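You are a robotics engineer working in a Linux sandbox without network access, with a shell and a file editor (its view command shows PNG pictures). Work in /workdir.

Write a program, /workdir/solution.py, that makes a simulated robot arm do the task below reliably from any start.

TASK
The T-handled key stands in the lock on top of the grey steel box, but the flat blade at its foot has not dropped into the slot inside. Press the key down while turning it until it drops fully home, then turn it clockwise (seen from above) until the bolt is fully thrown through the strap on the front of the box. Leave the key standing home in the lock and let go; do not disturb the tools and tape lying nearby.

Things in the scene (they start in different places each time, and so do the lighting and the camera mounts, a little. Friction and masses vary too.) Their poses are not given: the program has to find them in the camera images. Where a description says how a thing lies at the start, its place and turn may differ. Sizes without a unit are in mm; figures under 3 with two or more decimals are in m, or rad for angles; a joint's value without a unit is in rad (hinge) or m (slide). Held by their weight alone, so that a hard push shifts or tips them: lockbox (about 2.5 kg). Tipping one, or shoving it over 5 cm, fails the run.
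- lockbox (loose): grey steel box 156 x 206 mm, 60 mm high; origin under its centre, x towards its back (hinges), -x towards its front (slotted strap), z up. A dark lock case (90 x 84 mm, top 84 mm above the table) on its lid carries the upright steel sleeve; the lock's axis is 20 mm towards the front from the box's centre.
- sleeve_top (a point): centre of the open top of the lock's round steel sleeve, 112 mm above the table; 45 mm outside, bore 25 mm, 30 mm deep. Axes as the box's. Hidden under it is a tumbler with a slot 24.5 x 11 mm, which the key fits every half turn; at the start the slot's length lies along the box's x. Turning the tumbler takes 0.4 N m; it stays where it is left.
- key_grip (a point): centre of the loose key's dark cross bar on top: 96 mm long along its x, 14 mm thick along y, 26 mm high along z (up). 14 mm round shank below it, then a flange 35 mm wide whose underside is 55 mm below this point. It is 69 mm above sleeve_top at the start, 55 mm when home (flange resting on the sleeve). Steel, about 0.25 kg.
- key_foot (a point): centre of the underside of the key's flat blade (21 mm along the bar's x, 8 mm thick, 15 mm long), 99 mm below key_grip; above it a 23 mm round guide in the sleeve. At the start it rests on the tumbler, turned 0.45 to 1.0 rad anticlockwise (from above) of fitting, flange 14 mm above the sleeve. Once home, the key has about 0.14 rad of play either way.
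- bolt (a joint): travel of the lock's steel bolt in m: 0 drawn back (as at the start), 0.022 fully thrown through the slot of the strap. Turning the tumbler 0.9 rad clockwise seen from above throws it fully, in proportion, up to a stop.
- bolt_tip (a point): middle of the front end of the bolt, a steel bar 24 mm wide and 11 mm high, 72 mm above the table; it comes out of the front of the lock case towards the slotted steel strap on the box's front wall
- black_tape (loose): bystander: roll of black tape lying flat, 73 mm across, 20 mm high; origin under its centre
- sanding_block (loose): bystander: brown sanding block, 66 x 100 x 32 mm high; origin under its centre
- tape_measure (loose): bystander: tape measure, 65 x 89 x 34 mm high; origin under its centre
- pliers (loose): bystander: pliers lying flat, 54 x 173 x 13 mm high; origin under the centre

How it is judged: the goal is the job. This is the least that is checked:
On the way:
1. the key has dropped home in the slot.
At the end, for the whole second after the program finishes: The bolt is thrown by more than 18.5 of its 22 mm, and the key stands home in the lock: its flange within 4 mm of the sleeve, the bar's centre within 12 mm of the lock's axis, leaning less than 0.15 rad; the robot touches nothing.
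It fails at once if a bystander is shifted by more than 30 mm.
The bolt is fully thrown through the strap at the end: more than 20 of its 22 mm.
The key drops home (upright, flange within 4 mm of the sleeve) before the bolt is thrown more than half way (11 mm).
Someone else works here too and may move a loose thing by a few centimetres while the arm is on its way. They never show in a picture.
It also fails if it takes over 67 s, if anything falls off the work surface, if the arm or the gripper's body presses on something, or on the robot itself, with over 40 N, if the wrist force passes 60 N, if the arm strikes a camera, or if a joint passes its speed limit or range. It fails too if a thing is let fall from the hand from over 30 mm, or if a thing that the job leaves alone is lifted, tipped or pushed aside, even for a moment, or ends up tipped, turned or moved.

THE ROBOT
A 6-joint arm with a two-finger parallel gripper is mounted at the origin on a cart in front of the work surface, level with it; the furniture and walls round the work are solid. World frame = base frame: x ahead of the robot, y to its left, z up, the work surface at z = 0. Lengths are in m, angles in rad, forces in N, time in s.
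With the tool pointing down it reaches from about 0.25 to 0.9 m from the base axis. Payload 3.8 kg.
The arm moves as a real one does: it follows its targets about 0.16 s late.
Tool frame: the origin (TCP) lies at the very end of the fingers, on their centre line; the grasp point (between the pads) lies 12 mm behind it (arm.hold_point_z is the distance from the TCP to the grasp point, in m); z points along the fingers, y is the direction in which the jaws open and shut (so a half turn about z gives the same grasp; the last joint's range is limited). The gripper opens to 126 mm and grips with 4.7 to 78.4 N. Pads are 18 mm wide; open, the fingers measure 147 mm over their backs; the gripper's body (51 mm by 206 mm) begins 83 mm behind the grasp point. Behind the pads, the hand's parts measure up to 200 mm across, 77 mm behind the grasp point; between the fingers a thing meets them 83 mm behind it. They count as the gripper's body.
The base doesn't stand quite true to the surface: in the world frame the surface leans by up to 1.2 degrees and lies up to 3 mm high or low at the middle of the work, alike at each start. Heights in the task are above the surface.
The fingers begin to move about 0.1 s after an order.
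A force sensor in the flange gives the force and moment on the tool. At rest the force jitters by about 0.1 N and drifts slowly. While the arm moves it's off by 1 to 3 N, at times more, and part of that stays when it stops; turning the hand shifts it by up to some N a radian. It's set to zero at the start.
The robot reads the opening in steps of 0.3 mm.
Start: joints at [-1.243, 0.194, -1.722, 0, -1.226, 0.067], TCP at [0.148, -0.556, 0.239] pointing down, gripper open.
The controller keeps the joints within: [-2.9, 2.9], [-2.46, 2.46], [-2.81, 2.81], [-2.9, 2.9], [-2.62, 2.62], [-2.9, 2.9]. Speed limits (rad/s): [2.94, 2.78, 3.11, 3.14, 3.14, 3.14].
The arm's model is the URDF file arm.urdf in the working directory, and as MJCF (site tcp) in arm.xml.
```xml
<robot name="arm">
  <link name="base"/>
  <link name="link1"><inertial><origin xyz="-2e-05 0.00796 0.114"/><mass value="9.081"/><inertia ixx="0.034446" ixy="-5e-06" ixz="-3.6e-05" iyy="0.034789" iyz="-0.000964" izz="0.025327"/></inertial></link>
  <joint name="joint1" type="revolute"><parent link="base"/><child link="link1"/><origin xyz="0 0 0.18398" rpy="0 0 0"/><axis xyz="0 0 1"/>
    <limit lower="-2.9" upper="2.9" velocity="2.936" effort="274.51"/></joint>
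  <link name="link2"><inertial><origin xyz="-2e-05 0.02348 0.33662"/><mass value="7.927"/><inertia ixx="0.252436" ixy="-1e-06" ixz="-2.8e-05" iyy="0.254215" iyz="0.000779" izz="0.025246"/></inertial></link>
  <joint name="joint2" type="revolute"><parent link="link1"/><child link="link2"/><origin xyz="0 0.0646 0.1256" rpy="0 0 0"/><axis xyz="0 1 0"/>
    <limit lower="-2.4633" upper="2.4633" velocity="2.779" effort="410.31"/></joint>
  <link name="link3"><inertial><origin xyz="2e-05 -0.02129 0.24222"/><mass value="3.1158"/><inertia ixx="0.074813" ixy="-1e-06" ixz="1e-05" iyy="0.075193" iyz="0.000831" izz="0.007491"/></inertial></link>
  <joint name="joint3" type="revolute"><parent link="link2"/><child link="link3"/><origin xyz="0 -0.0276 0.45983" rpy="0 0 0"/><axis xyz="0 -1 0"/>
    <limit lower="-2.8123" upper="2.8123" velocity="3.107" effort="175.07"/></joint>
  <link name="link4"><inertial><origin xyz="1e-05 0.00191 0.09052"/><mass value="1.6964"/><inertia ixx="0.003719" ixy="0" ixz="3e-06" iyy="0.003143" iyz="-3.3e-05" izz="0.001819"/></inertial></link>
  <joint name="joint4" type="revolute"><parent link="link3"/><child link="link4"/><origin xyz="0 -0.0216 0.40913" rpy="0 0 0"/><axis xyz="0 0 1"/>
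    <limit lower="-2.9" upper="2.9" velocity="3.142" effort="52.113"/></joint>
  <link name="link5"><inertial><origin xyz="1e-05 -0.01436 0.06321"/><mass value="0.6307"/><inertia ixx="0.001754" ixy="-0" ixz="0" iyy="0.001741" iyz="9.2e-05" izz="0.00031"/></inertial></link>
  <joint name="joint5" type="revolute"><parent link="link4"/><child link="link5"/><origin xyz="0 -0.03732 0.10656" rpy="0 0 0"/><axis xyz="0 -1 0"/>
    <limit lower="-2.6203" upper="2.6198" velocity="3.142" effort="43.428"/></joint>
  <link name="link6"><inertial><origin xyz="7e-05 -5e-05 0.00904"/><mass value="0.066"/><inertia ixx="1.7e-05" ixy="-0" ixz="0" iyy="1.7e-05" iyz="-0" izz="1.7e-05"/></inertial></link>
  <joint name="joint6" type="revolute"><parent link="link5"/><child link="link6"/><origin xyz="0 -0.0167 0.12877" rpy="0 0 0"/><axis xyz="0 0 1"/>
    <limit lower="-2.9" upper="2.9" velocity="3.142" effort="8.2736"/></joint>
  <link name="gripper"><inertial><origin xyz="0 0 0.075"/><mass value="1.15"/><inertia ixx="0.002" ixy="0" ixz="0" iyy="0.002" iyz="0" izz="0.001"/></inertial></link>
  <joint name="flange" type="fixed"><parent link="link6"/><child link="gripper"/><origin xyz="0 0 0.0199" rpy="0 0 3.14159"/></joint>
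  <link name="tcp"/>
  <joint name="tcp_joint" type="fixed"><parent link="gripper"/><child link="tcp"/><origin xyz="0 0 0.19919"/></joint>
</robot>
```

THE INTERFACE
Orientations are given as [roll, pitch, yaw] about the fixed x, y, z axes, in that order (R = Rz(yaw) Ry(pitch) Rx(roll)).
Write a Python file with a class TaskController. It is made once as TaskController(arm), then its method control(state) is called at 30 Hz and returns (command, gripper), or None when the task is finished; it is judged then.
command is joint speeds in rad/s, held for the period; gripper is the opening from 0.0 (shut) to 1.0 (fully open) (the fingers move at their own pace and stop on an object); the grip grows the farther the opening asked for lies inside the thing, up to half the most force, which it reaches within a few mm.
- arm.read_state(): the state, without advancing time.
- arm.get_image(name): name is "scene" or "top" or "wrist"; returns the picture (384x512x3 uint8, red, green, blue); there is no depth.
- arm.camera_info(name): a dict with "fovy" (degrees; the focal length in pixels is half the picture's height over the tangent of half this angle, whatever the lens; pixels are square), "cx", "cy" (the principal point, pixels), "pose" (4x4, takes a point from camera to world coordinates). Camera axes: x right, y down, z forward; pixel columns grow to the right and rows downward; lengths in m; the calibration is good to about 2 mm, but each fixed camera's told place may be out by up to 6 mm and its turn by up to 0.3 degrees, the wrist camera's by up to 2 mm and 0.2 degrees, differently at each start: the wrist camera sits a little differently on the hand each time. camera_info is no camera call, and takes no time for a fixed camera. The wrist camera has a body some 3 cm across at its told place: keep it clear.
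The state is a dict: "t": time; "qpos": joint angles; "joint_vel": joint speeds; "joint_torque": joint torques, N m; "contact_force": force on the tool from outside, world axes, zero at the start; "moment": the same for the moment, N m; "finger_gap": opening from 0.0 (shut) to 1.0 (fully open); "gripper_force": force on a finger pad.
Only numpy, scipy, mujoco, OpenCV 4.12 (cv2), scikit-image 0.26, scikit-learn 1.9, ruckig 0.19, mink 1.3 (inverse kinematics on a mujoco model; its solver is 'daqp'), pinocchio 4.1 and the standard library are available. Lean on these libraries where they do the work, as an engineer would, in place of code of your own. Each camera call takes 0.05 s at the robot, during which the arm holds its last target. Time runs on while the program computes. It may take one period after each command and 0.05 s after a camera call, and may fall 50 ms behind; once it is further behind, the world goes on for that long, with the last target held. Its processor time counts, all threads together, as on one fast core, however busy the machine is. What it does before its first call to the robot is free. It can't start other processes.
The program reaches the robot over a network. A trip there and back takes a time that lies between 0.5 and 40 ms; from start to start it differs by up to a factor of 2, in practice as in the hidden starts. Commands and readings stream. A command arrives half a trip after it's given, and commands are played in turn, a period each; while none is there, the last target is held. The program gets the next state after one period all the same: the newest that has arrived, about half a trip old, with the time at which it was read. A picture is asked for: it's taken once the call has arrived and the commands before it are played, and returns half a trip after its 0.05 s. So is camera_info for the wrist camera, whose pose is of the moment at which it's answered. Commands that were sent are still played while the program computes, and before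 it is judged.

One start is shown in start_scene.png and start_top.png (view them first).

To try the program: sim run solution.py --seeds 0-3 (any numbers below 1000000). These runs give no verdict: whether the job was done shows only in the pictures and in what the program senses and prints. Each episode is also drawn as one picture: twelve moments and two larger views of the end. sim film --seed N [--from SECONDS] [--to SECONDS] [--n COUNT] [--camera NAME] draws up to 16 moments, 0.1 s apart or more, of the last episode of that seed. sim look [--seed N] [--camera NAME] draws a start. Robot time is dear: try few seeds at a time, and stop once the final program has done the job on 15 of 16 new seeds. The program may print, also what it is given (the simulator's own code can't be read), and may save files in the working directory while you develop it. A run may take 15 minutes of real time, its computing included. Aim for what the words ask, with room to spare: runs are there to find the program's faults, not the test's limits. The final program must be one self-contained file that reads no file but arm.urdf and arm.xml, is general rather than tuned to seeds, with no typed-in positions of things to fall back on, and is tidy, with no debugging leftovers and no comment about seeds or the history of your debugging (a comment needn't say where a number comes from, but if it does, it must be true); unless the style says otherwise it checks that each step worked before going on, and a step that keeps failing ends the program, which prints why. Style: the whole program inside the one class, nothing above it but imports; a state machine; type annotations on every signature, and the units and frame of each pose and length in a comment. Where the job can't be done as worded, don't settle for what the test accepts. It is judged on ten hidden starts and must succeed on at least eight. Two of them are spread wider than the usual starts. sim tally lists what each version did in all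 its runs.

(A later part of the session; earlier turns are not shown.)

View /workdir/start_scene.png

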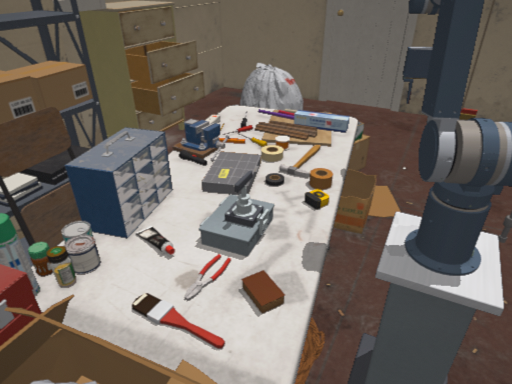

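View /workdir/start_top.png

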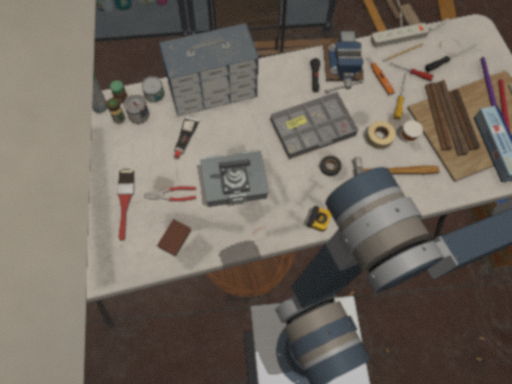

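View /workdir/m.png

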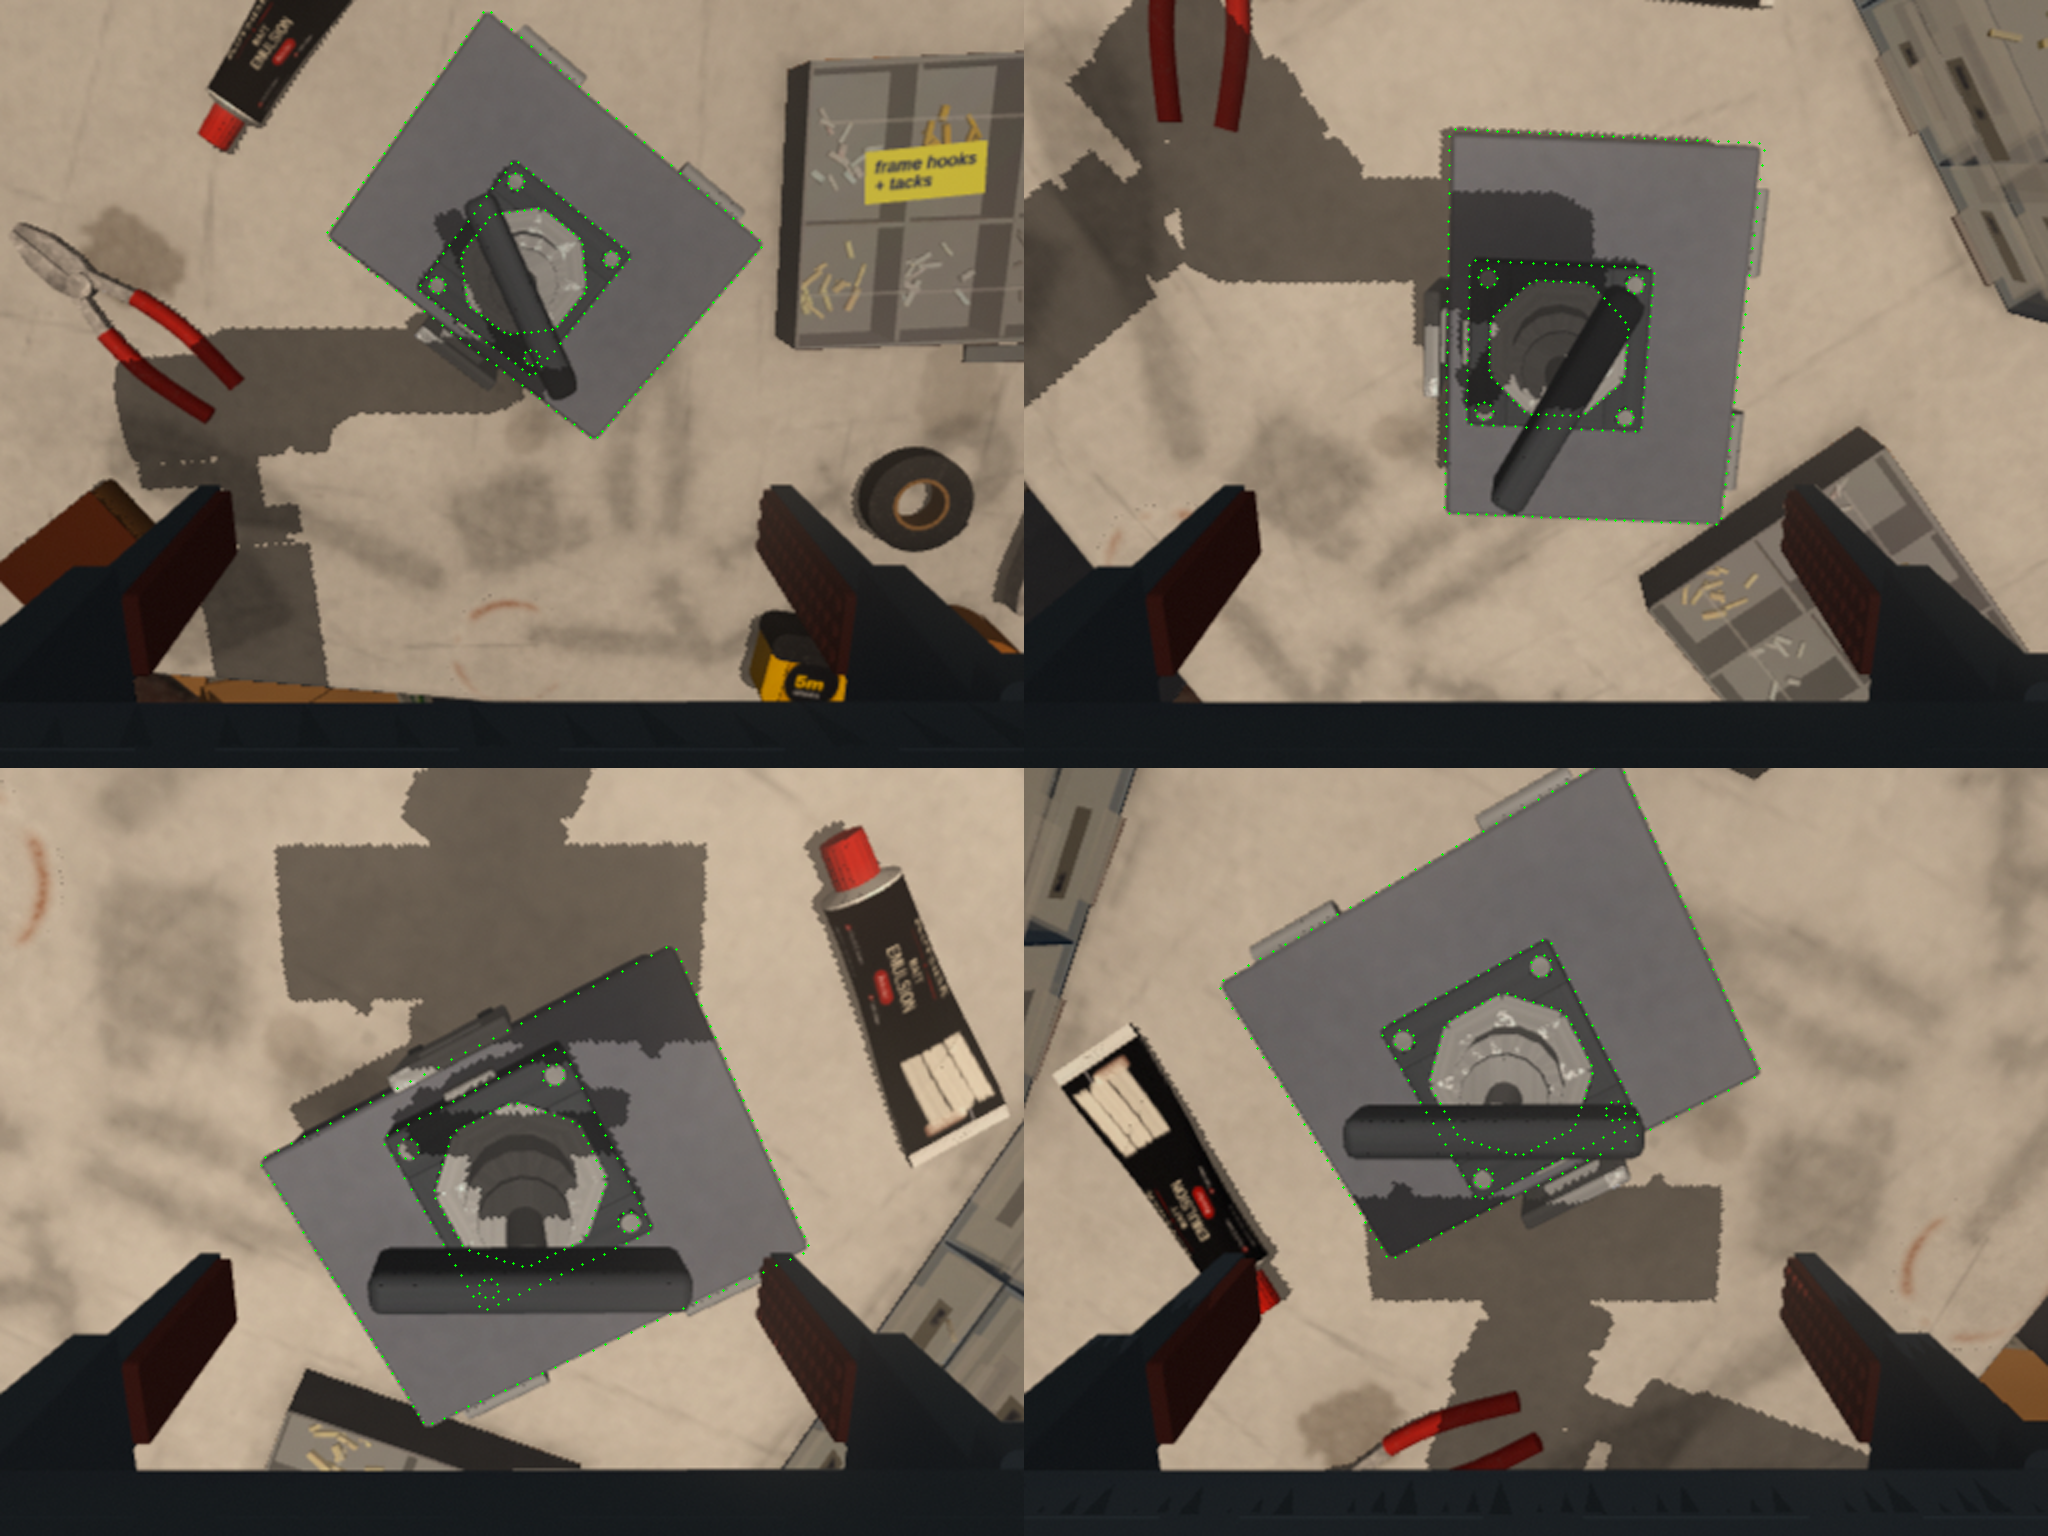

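```bash
cd /workdir; cat > dbg_tail.py <<'E'

import pickle, time, os
_Base=TaskController
class _Arm:
    def __init__(s,a,o): s.a=a;s.o=o;s.hold_point_z=a.hold_point_z
    def get_image(s,n): s.im=s.a.get_image(n);return s.im
    def camera_info(s,n):
        c=s.a.camera_info(n);s.o.pics.append((n,s.im,c,s.o.state.name,s.o.hand.copy(),s.o.lock.copy(),s.o.reading['t']));return c
class TaskController(_Base):
    def __init__(s,arm):
        s.pics=[];s.log=[];super().__init__(_Arm(arm,s))
    def control(s,st):
        r=super().control(st)
        s.log.append(dict(st,state=s.state.name,hand=s.hand.copy(),meas=s._measured_hand(),w=s._wrench(1)))
        if r is None:
            k=0
            while os.path.exists(f'data/r{k}.pkl'):k+=1
            tag='%.3f_%.3f'%tuple(s.lock[:2])
            pickle.dump((s.pics,s.log),open(f'data/r_{tag}.pkl','wb'));print('saved',tag)
        return r
E
cat > pl.py <<'E'
import pickle,sys,numpy as np,cv2,glob,os
from plot import plot
f=f'data/r_{sys.argv[1]}.pkl' if len(sys.argv)>1 else max(glob.glob('data/r_*'),key=os.path.getmtime)
p,l=pickle.load(open(f,'rb'))
l=[s for s in l if s['state'] in('GRIP','SEARCH','SEAT','THROW','RELEASE')]
g=lambda k:np.array([s[k] for s in l]);h=g('hand');m=g('meas')
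plot(g('t'),[('yaw',np.c_[h[:,3],m[:,3]]),('z mm',np.clip(np.c_[h[:,2],m[:,2]]-m[0,2],-1,.002)*1e3),('xy mm',np.c_[h[:,:2]-m[0,:2],m[:,:2]-m[0,:2]]*1e3),('F',g('w')[:,:3]),('Mz',g('w')[:,3]),('gap',np.minimum(g('finger_gap')*126,20)),('grip',g('gripper_force'))],'z.png')
i=[a[1][...,::-1] for a in p if a[0]=='wrist'][-6:]
while len(i)<6:i.append(i[0]*0)
cv2.imwrite('m.png',np.vstack([np.hstack(i[:3]),np.hstack(i[3:])]))
E
cat solution.py dbg_tail.py > dbg.py; sim run dbg.py --seeds 2; python pl.py
```

View /workdir/z.png

View /workdir/m.png

```text
seed 2: stopped at 3.88 s: the program stopped with an error, or used up its computing time (3.88 s, 1.23 s of it while the program computed)
  peaks (forces smoothed over 0.04 s; joint_speed as a share of its limit): {'wrist_N': 1.54, 'joint_speed': 0.44}
  printed:
    Traceback (most recent call last):
      File "/workdir/dbg.py", line 531, in control
        s.log.append(dict(st,state=s.state.name,hand=s.hand.copy(),meas=s._measured_hand(),w=s._wrench(1)))
                                                                                             ~~~~~~~~~^^^
      File "/workdir/dbg.py", line 358, in _wrench
        recent = [self.history[-1 - i] for i in range(samples)]
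                  ~~~~~~~~~~~~^^^^^^^^
    IndexError: deque index out of range
      0.0 s LOCATE: box near [ 0.568  0.12   0.    -0.552] in the top picture
seed 2 drawn, picture: /workdir/pics/film_3_2.png
1 run
Traceback (most recent call last):
  File "/workdir/pl.py", line 3, in <module>
    f=f'data/r_{sys.argv[1]}.pkl' if len(sys.argv)>1 else max(glob.glob('data/r_*'),key=os.path.getmtime)
                                                          ~~~^^^^^^^^^^^^^^^^^^^^^^^^^^^^^^^^^^^^^^^^^^^^
ValueError: max() iterable argument is empty
```

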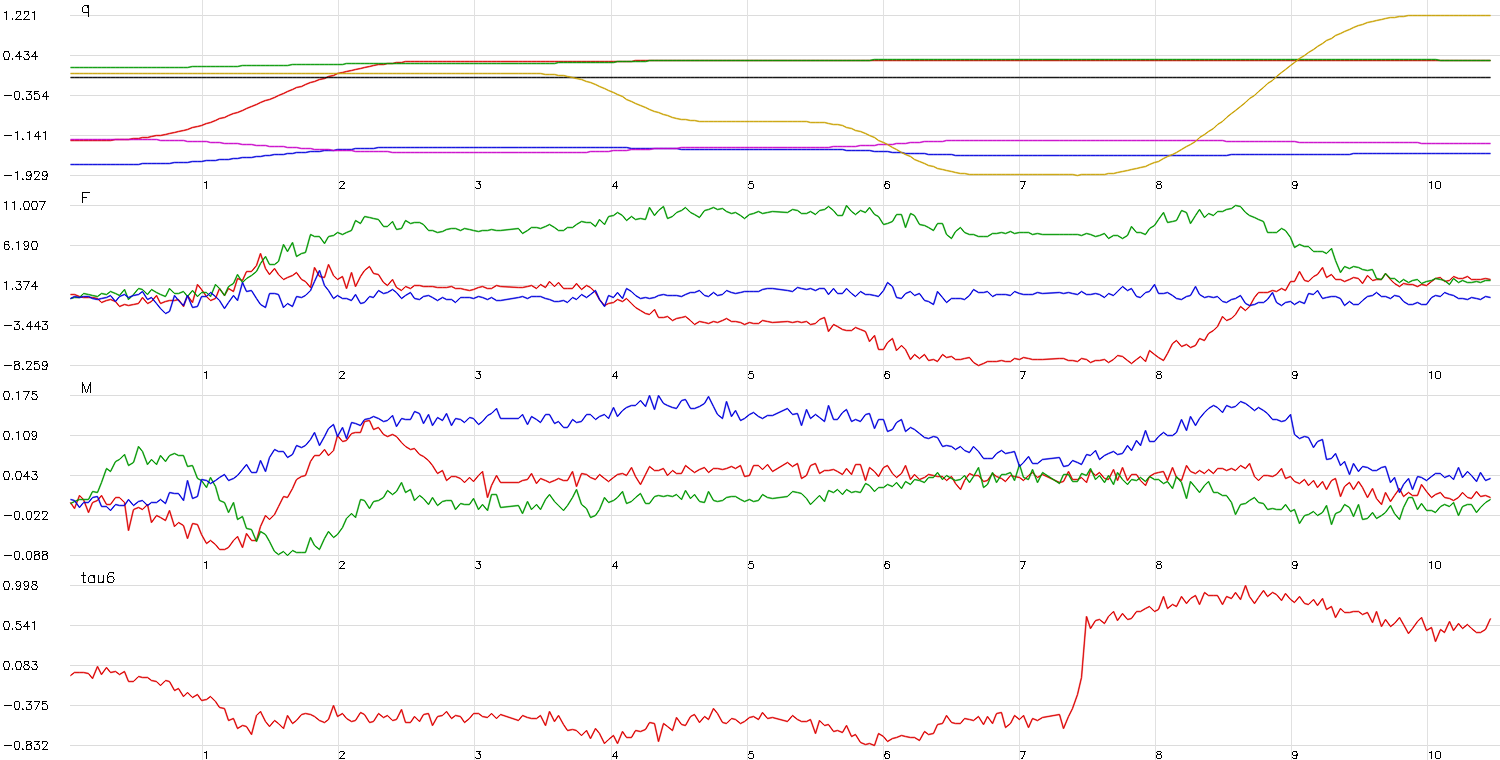

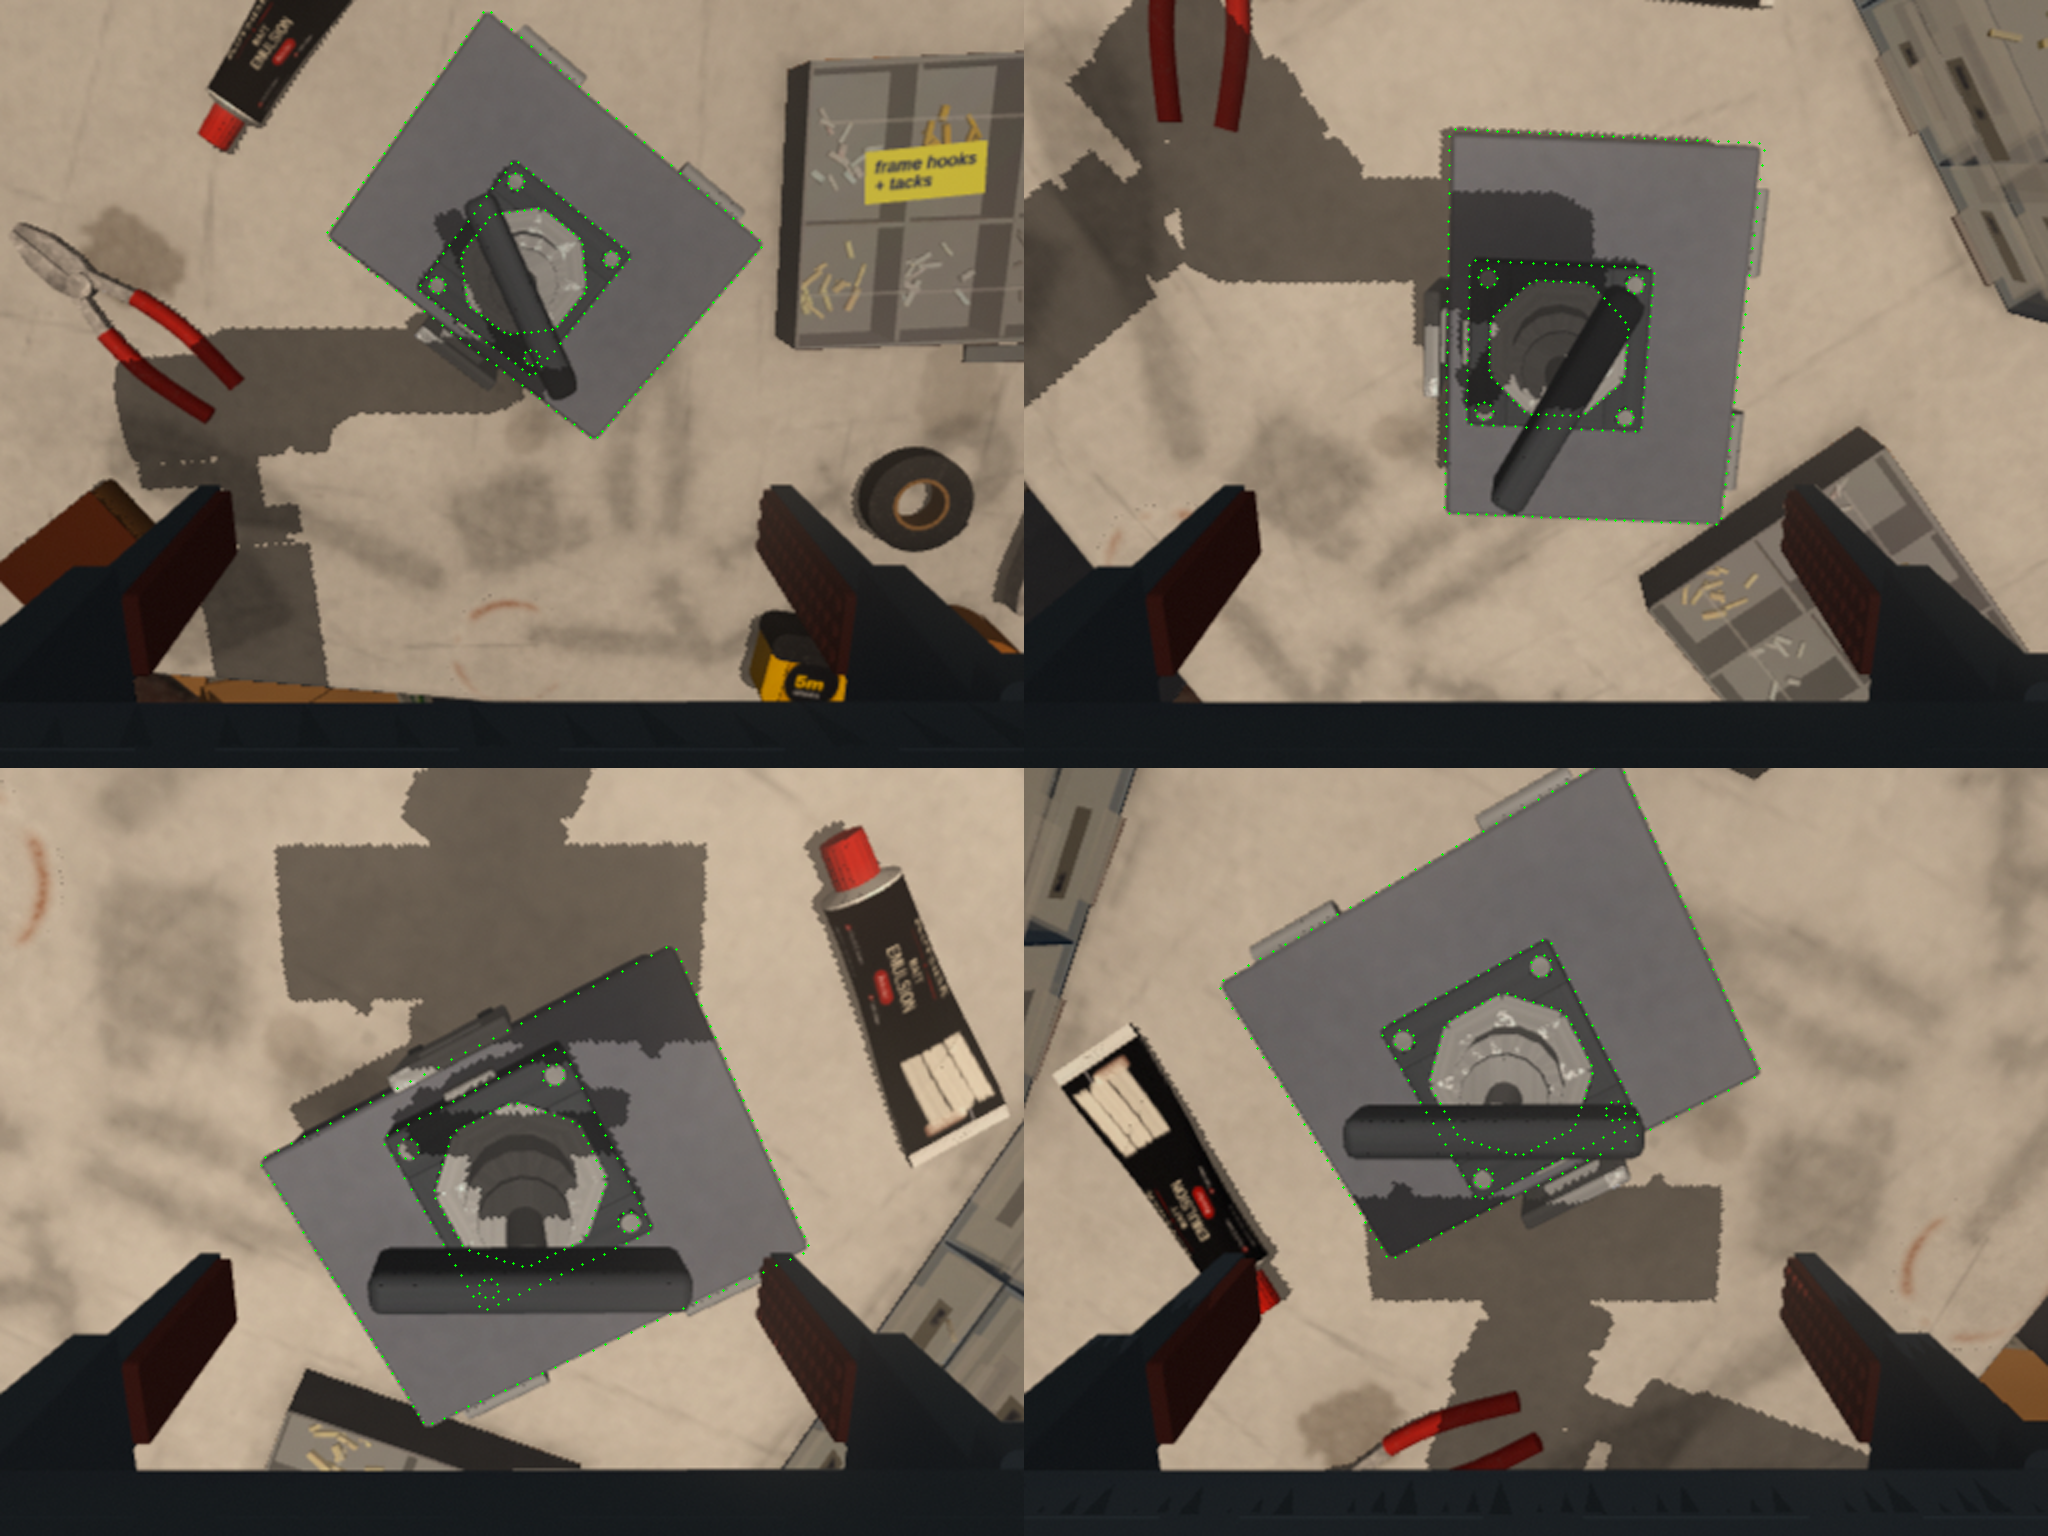

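```bash
cd /workdir; python - <<'E'
s=open('solution.py').read()
s=s.replace("self.history: deque[tuple[float, np.ndarray]] = deque(maxlen=900)  #","self.history: list[tuple[float, np.ndarray]] = []  #")
s=s.replace("                self.history.clear()","                sweep_start = len(self.history)")
s=s.replace("zip(*self.history)","zip(*self.history[sweep_start:])")
s=s.replace("""        recent = [self.history[-1 - i] for i in range(samples)]
        return np.mean([raw - self._harmonics(yaw) @ self.bias for yaw, raw in recent], axis=0)""","""        return np.mean([raw - self._harmonics(yaw) @ self.bias
                        for yaw, raw in self.history[-samples:]], axis=0)""")
open('solution.py','w').write(s)
E
cat solution.py dbg_tail.py > dbg.py; sim run dbg.py --seeds 2; python pl.py
```

```text
seed 2: ran (36.22 s, 2.8 s of it while the program computed)
  peaks (forces smoothed over 0.04 s; joint_speed as a share of its limit): {'wrist_N': 15.1, 'joint_speed': 0.63}
  printed:
      0.0 s LOCATE: box near [ 0.568  0.12   0.    -0.552] in the top picture
      8.8 s SURVEY: lock at [ 0.5636  0.1174 -0.0017 -0.5594], views agree to 0.5 mm, bar 1.10 rad from the box's x
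     13.1 s APPROACH: last look agrees to 0.1 mm
     15.2 s GRIP: holding the bar, jaws at 13.8 mm
     20.0 s SEARCH: blade entered the slot after 0.93 rad
     22.5 s SEAT: key home, 13.7 mm down
     28.7 s THROW: stop after 1.37 rad at 0.71 N m
     34.5 s INSPECT: [ 0.56371203  0.11640519 -0.00111162 -0.58713135] bar 2.167131352573144
     34.5 s DONE: finished
    saved 0.564_0.117
seed 2 drawn, picture: /workdir/pics/film_4_2.png
1 run
```

View /workdir/z.png

View /workdir/m.png

View /workdir/pics/film_4_2.png

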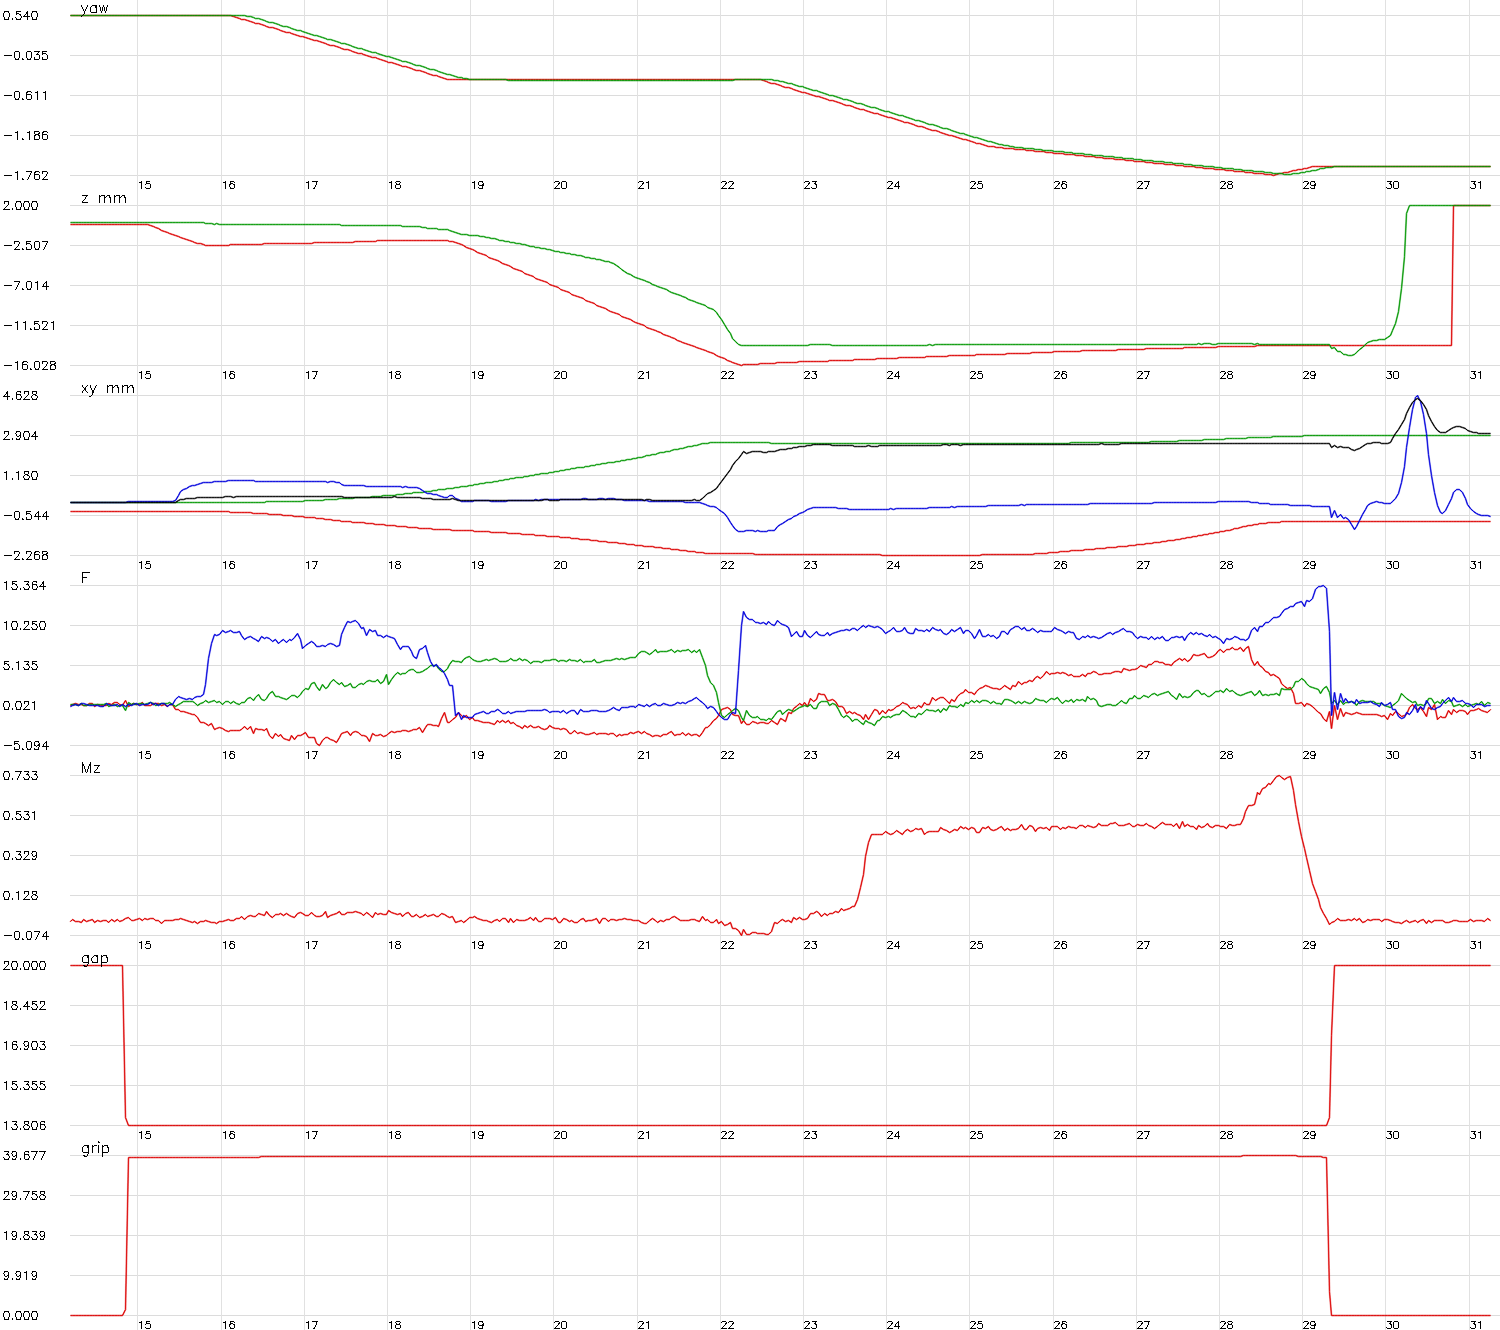

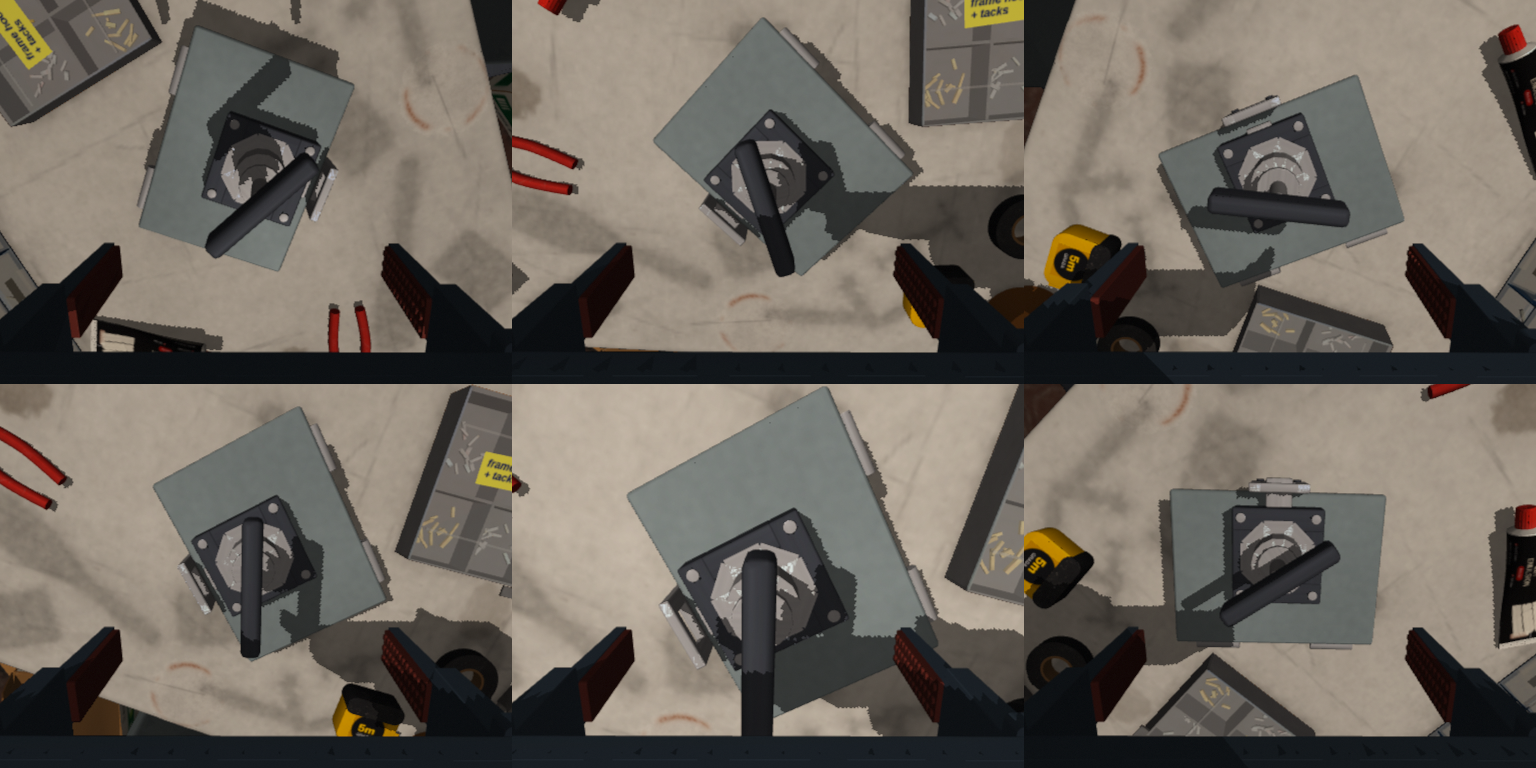

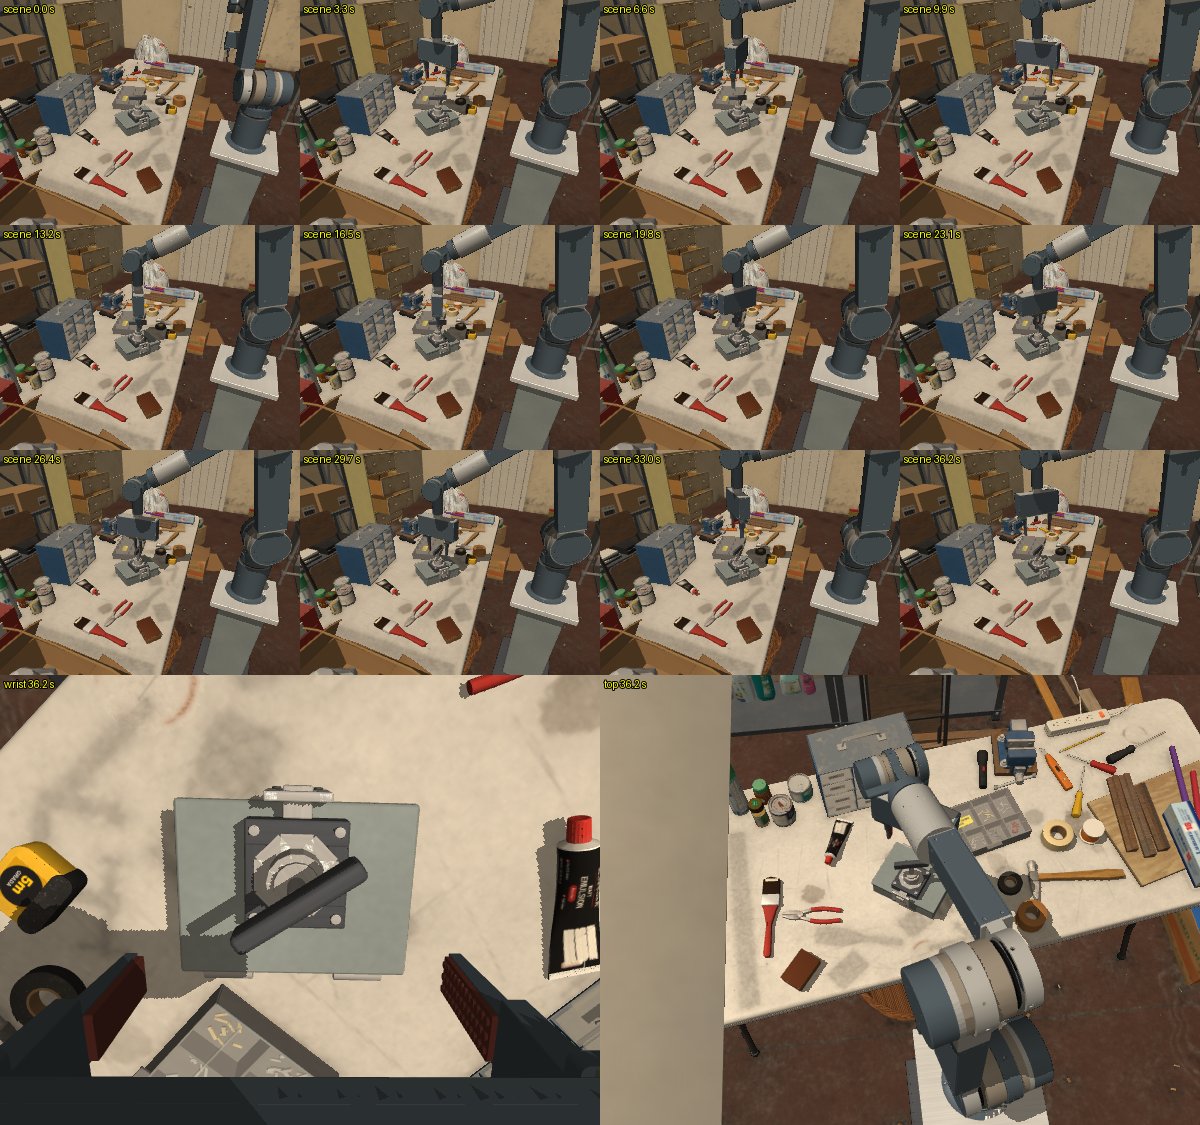

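```bash
cd /workdir; cat > t3.py <<'E'
from t2 import *
from plot import plot
import glob
p,l=pickle.load(open('data/r_0.564_0.117.pkl','rb'))
l=[s for s in l if s['t']>11]
c.q=l[0]['qpos'].copy();E=[]
for s in l: c.q=c._solve(s['hand']);E.append(c.q.copy())
E=np.array(E);Q=np.array([s['qpos'] for s in l]);k=[i for i,s in enumerate(l) if 14<s['t']<29.9];t=[l[i]['t'] for i in k]
plot(t,[(f'q{j+1} mrad',1e3*(np.c_[E[k,j],Q[k,j]]-Q[k[0],j])) for j in range(5)]+[('tau',np.array([l[i]['joint_torque']-l[k[0]]['joint_torque'] for i in k])[:,:5])],'z.png')
o=[]
for n,im,ci,st,h,lk,t in [p[3],p[-1]]:
    a.im,a.c=im,ci;v=c._view('w');c.lock=lk;L=c._find_lock(v)
    X,Y=np.meshgrid(np.arange(-.09,-.03,.0001),np.arange(-.04,.04,.0001),indexing='ij')
    uv=c._project(v,c._place(L,np.dstack([X,Y,X*0+.0775]))).astype('f4');w=cv2.remap(im,uv[...,0],uv[...,1],cv2.INTER_CUBIC);w[::100,::10]=(255,0,0);o.append(w)
cv2.imwrite('m.png',np.hstack(o)[...,::-1])
E
python t3.py
```

View /workdir/z.png

View /workdir/m.png

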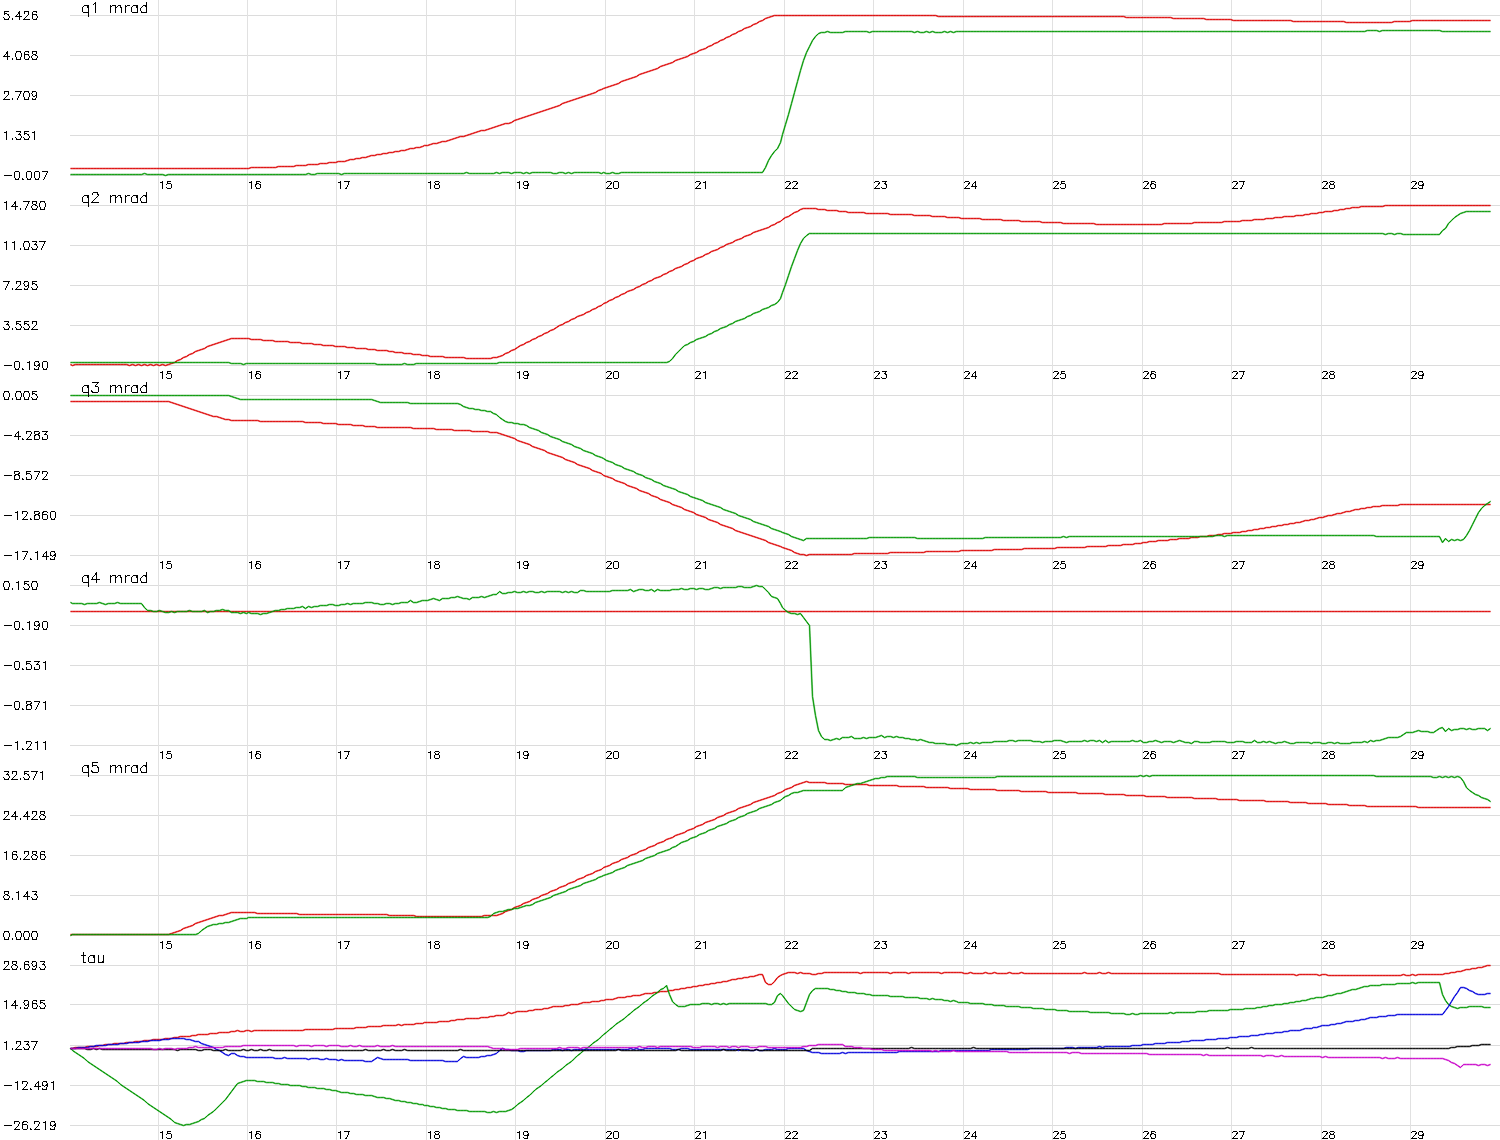

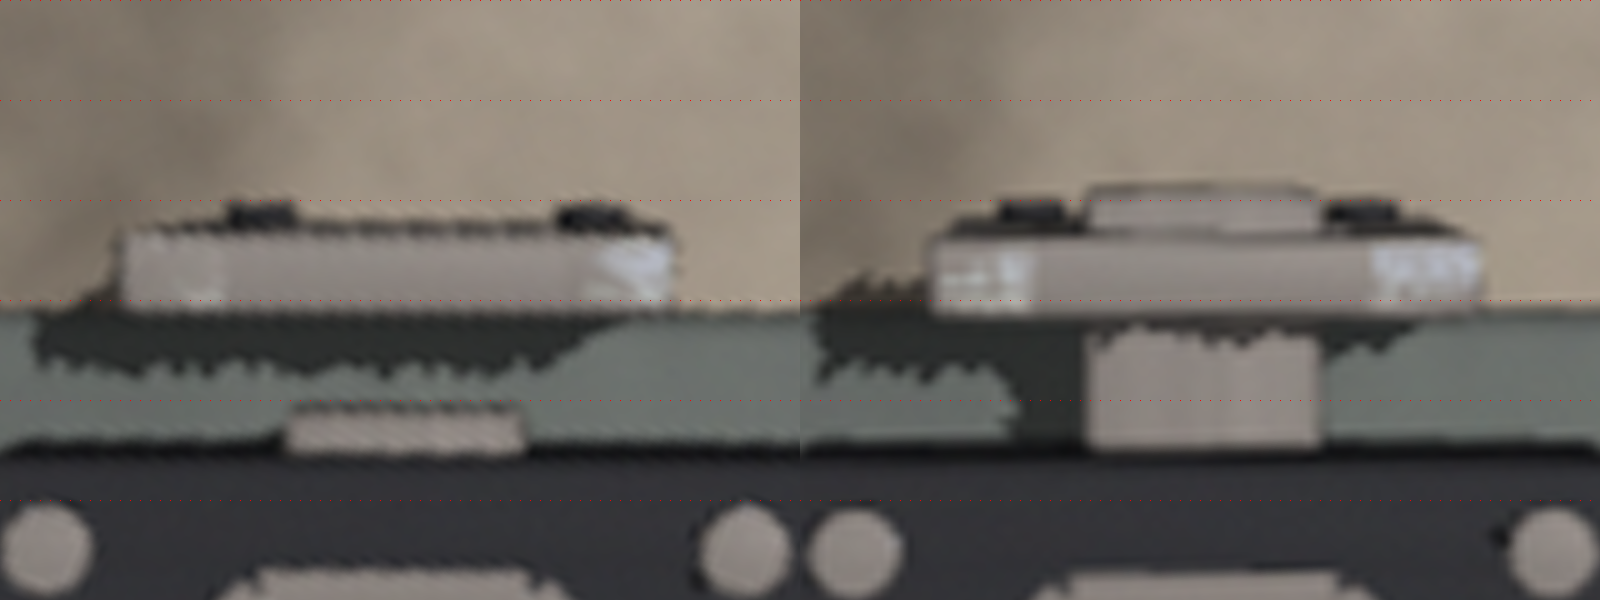

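```bash
cd /workdir; python - <<'E'
import re
s=open('solution.py').read()
def sub(name,nxt,body):
    global s
    i=s.index(f"    def {name}(");j=s.index(nxt,i+10) if nxt else len(s)
    s=s[:i]+body+s[j:]
sub("_find_bar",None,'''    def _find_bar(self, views: list[View], locks: list[np.ndarray]) -> Optional[np.ndarray]:
        """The bar's [x, y, z, yaw] in the lock frame (m, rad; yaw modulo a half turn): where its
        outline best encloses something dark in all views. None if no bar shows."""
        x, y, z = self.BAR_HALF
        section = [(y, -z), (y, z - y), (0.7 * y, z - 0.3 * y)]  # the top is rounded
        corners = np.array([[end * x, side * width, height]
                            for end in (-1, 1) for side in (-1, 1) for width, height in section])

        def cost(bar: np.ndarray, step: float) -> float:
            """Minus the contrast across the outline, `step` px to either side; -1 at best."""
            contrast = []
            for view, lock in zip(views, locks):
                pixels = self._project(view, self._place(lock, self._place(bar, corners)))
                hull = cv2.convexHull(pixels.astype(np.float32))[:, 0]
                sides = np.roll(hull, -1, axis=0) - hull
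                lengths = np.linalg.norm(sides, axis=1)
                outward = step * (sides[:, ::-1] * [1, -1] / lengths[:, None])[:, None]
                rim = hull[:, None] + np.linspace(0.02, 0.98, 25)[:, None] * sides[:, None]
                rise = self._sample(view, rim + outward) - self._sample(view, rim - outward)
                contrast.append(np.average(np.tanh(rise / 0.3).mean(axis=1), weights=lengths))
            return -float(np.mean(contrast))

        guesses = [np.array([0.0, 0.0, height, yaw]) for height in (self.BAR_Z, self.BAR_Z - self.DROP)
                   for yaw in np.arange(0.0, np.pi, 0.05)]
        bar = min(guesses, key=lambda guess: cost(guess, 6.0))
        for step in (4.0, 1.5):
            simplex = bar + np.vstack([np.zeros(4), np.diag([0.002, 0.002, -0.005, 0.04])])
            fit = minimize(cost, bar, args=(step,), method="Nelder-Mead",
                           options={"initial_simplex": simplex, "maxfev": 120})
            bar = fit.x
        self.fun = fit.fun
        return bar if -fit.fun > self.MIN_BAR_CONTRAST else None
''')
s=s.replace("import least_squares","import least_squares, minimize").replace("    MOVED = 0.003 ","    MIN_BAR_CONTRAST = 0.3\n    MOVED = 0.003 ")
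open('solution.py','w').write(s)
E
cat > t4.py <<'E'
from t2 import *
p,l=pickle.load(open('data/r_0.564_0.117.pkl','rb'))
o,_=pickle.load(open('data/p1.pkl','rb'))
for S,lk in (([(x[1],x[2]) for x in p[1:]],p[-1][5]),([(x[0],x[1]) for x in o],np.array([.64,.16,0,-.4]))):
  V=[];L=[]
  for im,ci in S:
    a.im,a.c=im,ci;v=c._view('w');c.lock=lk;V.append(v);L.append(c._find_lock(v));print(L[-1],round(c.share,2),c._find_bar([v],L[-1:]),c.fun)
  t=time.process_time();print('all',c._find_bar(V[:3],L[:3]),c.fun,time.process_time()-t)
E
python t4.py
```

```text
[ 0.5642  0.1195 -0.0034 -0.5637] 0.72 [-0.0018  0.0027  0.1822  1.0701] -0.8699742555618286
[ 0.5625  0.117  -0.0011 -0.5621] 0.72 [-0.0022  0.0013  0.1792  1.0842] -0.967957615852356
[ 0.5639  0.1157 -0.0005 -0.5594] 0.82 [0.0021 0.0008 0.1799 1.0835] -0.8238657116889954
[ 0.5624  0.1168 -0.0007 -0.5643] 0.73 [-0.0016  0.0007  0.179   1.0771] -0.9489074945449829
[ 0.5621  0.1169 -0.0011 -0.5608] 0.66 [-0.0015  0.0007  0.1827  1.0762] -0.7482600808143616
[ 0.5637  0.1164 -0.0011 -0.5871] 0.8 [0.002  0.0023 0.1666 2.1606] -0.9017434120178223
all [-0.0008  0.0014  0.1875  1.0796] -0.8111453056335449 0.0980382099999999
[ 0.6449  0.1587 -0.0008 -0.4154] 0.86 [-0.0002  0.0026  0.1829  1.0876] -0.6930727362632751
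[ 0.6443  0.1576  0.0023 -0.416 ] 0.77 [ 0.001  -0.0014  0.1734  1.096 ] -0.9315631985664368
[ 0.6451  0.1543 -0.0014 -0.4146] 0.64 [0.0026 0.0014 0.1796 1.0926] -0.9337573647499084
[ 0.6481  0.1585 -0.0014 -0.4158] 0.79 [-0.002   0.0032  0.18    1.0866] -0.8783144950866699
all [0.0004 0.0025 0.1843 1.0926] -0.7939937114715576 0.10489045000000008
```

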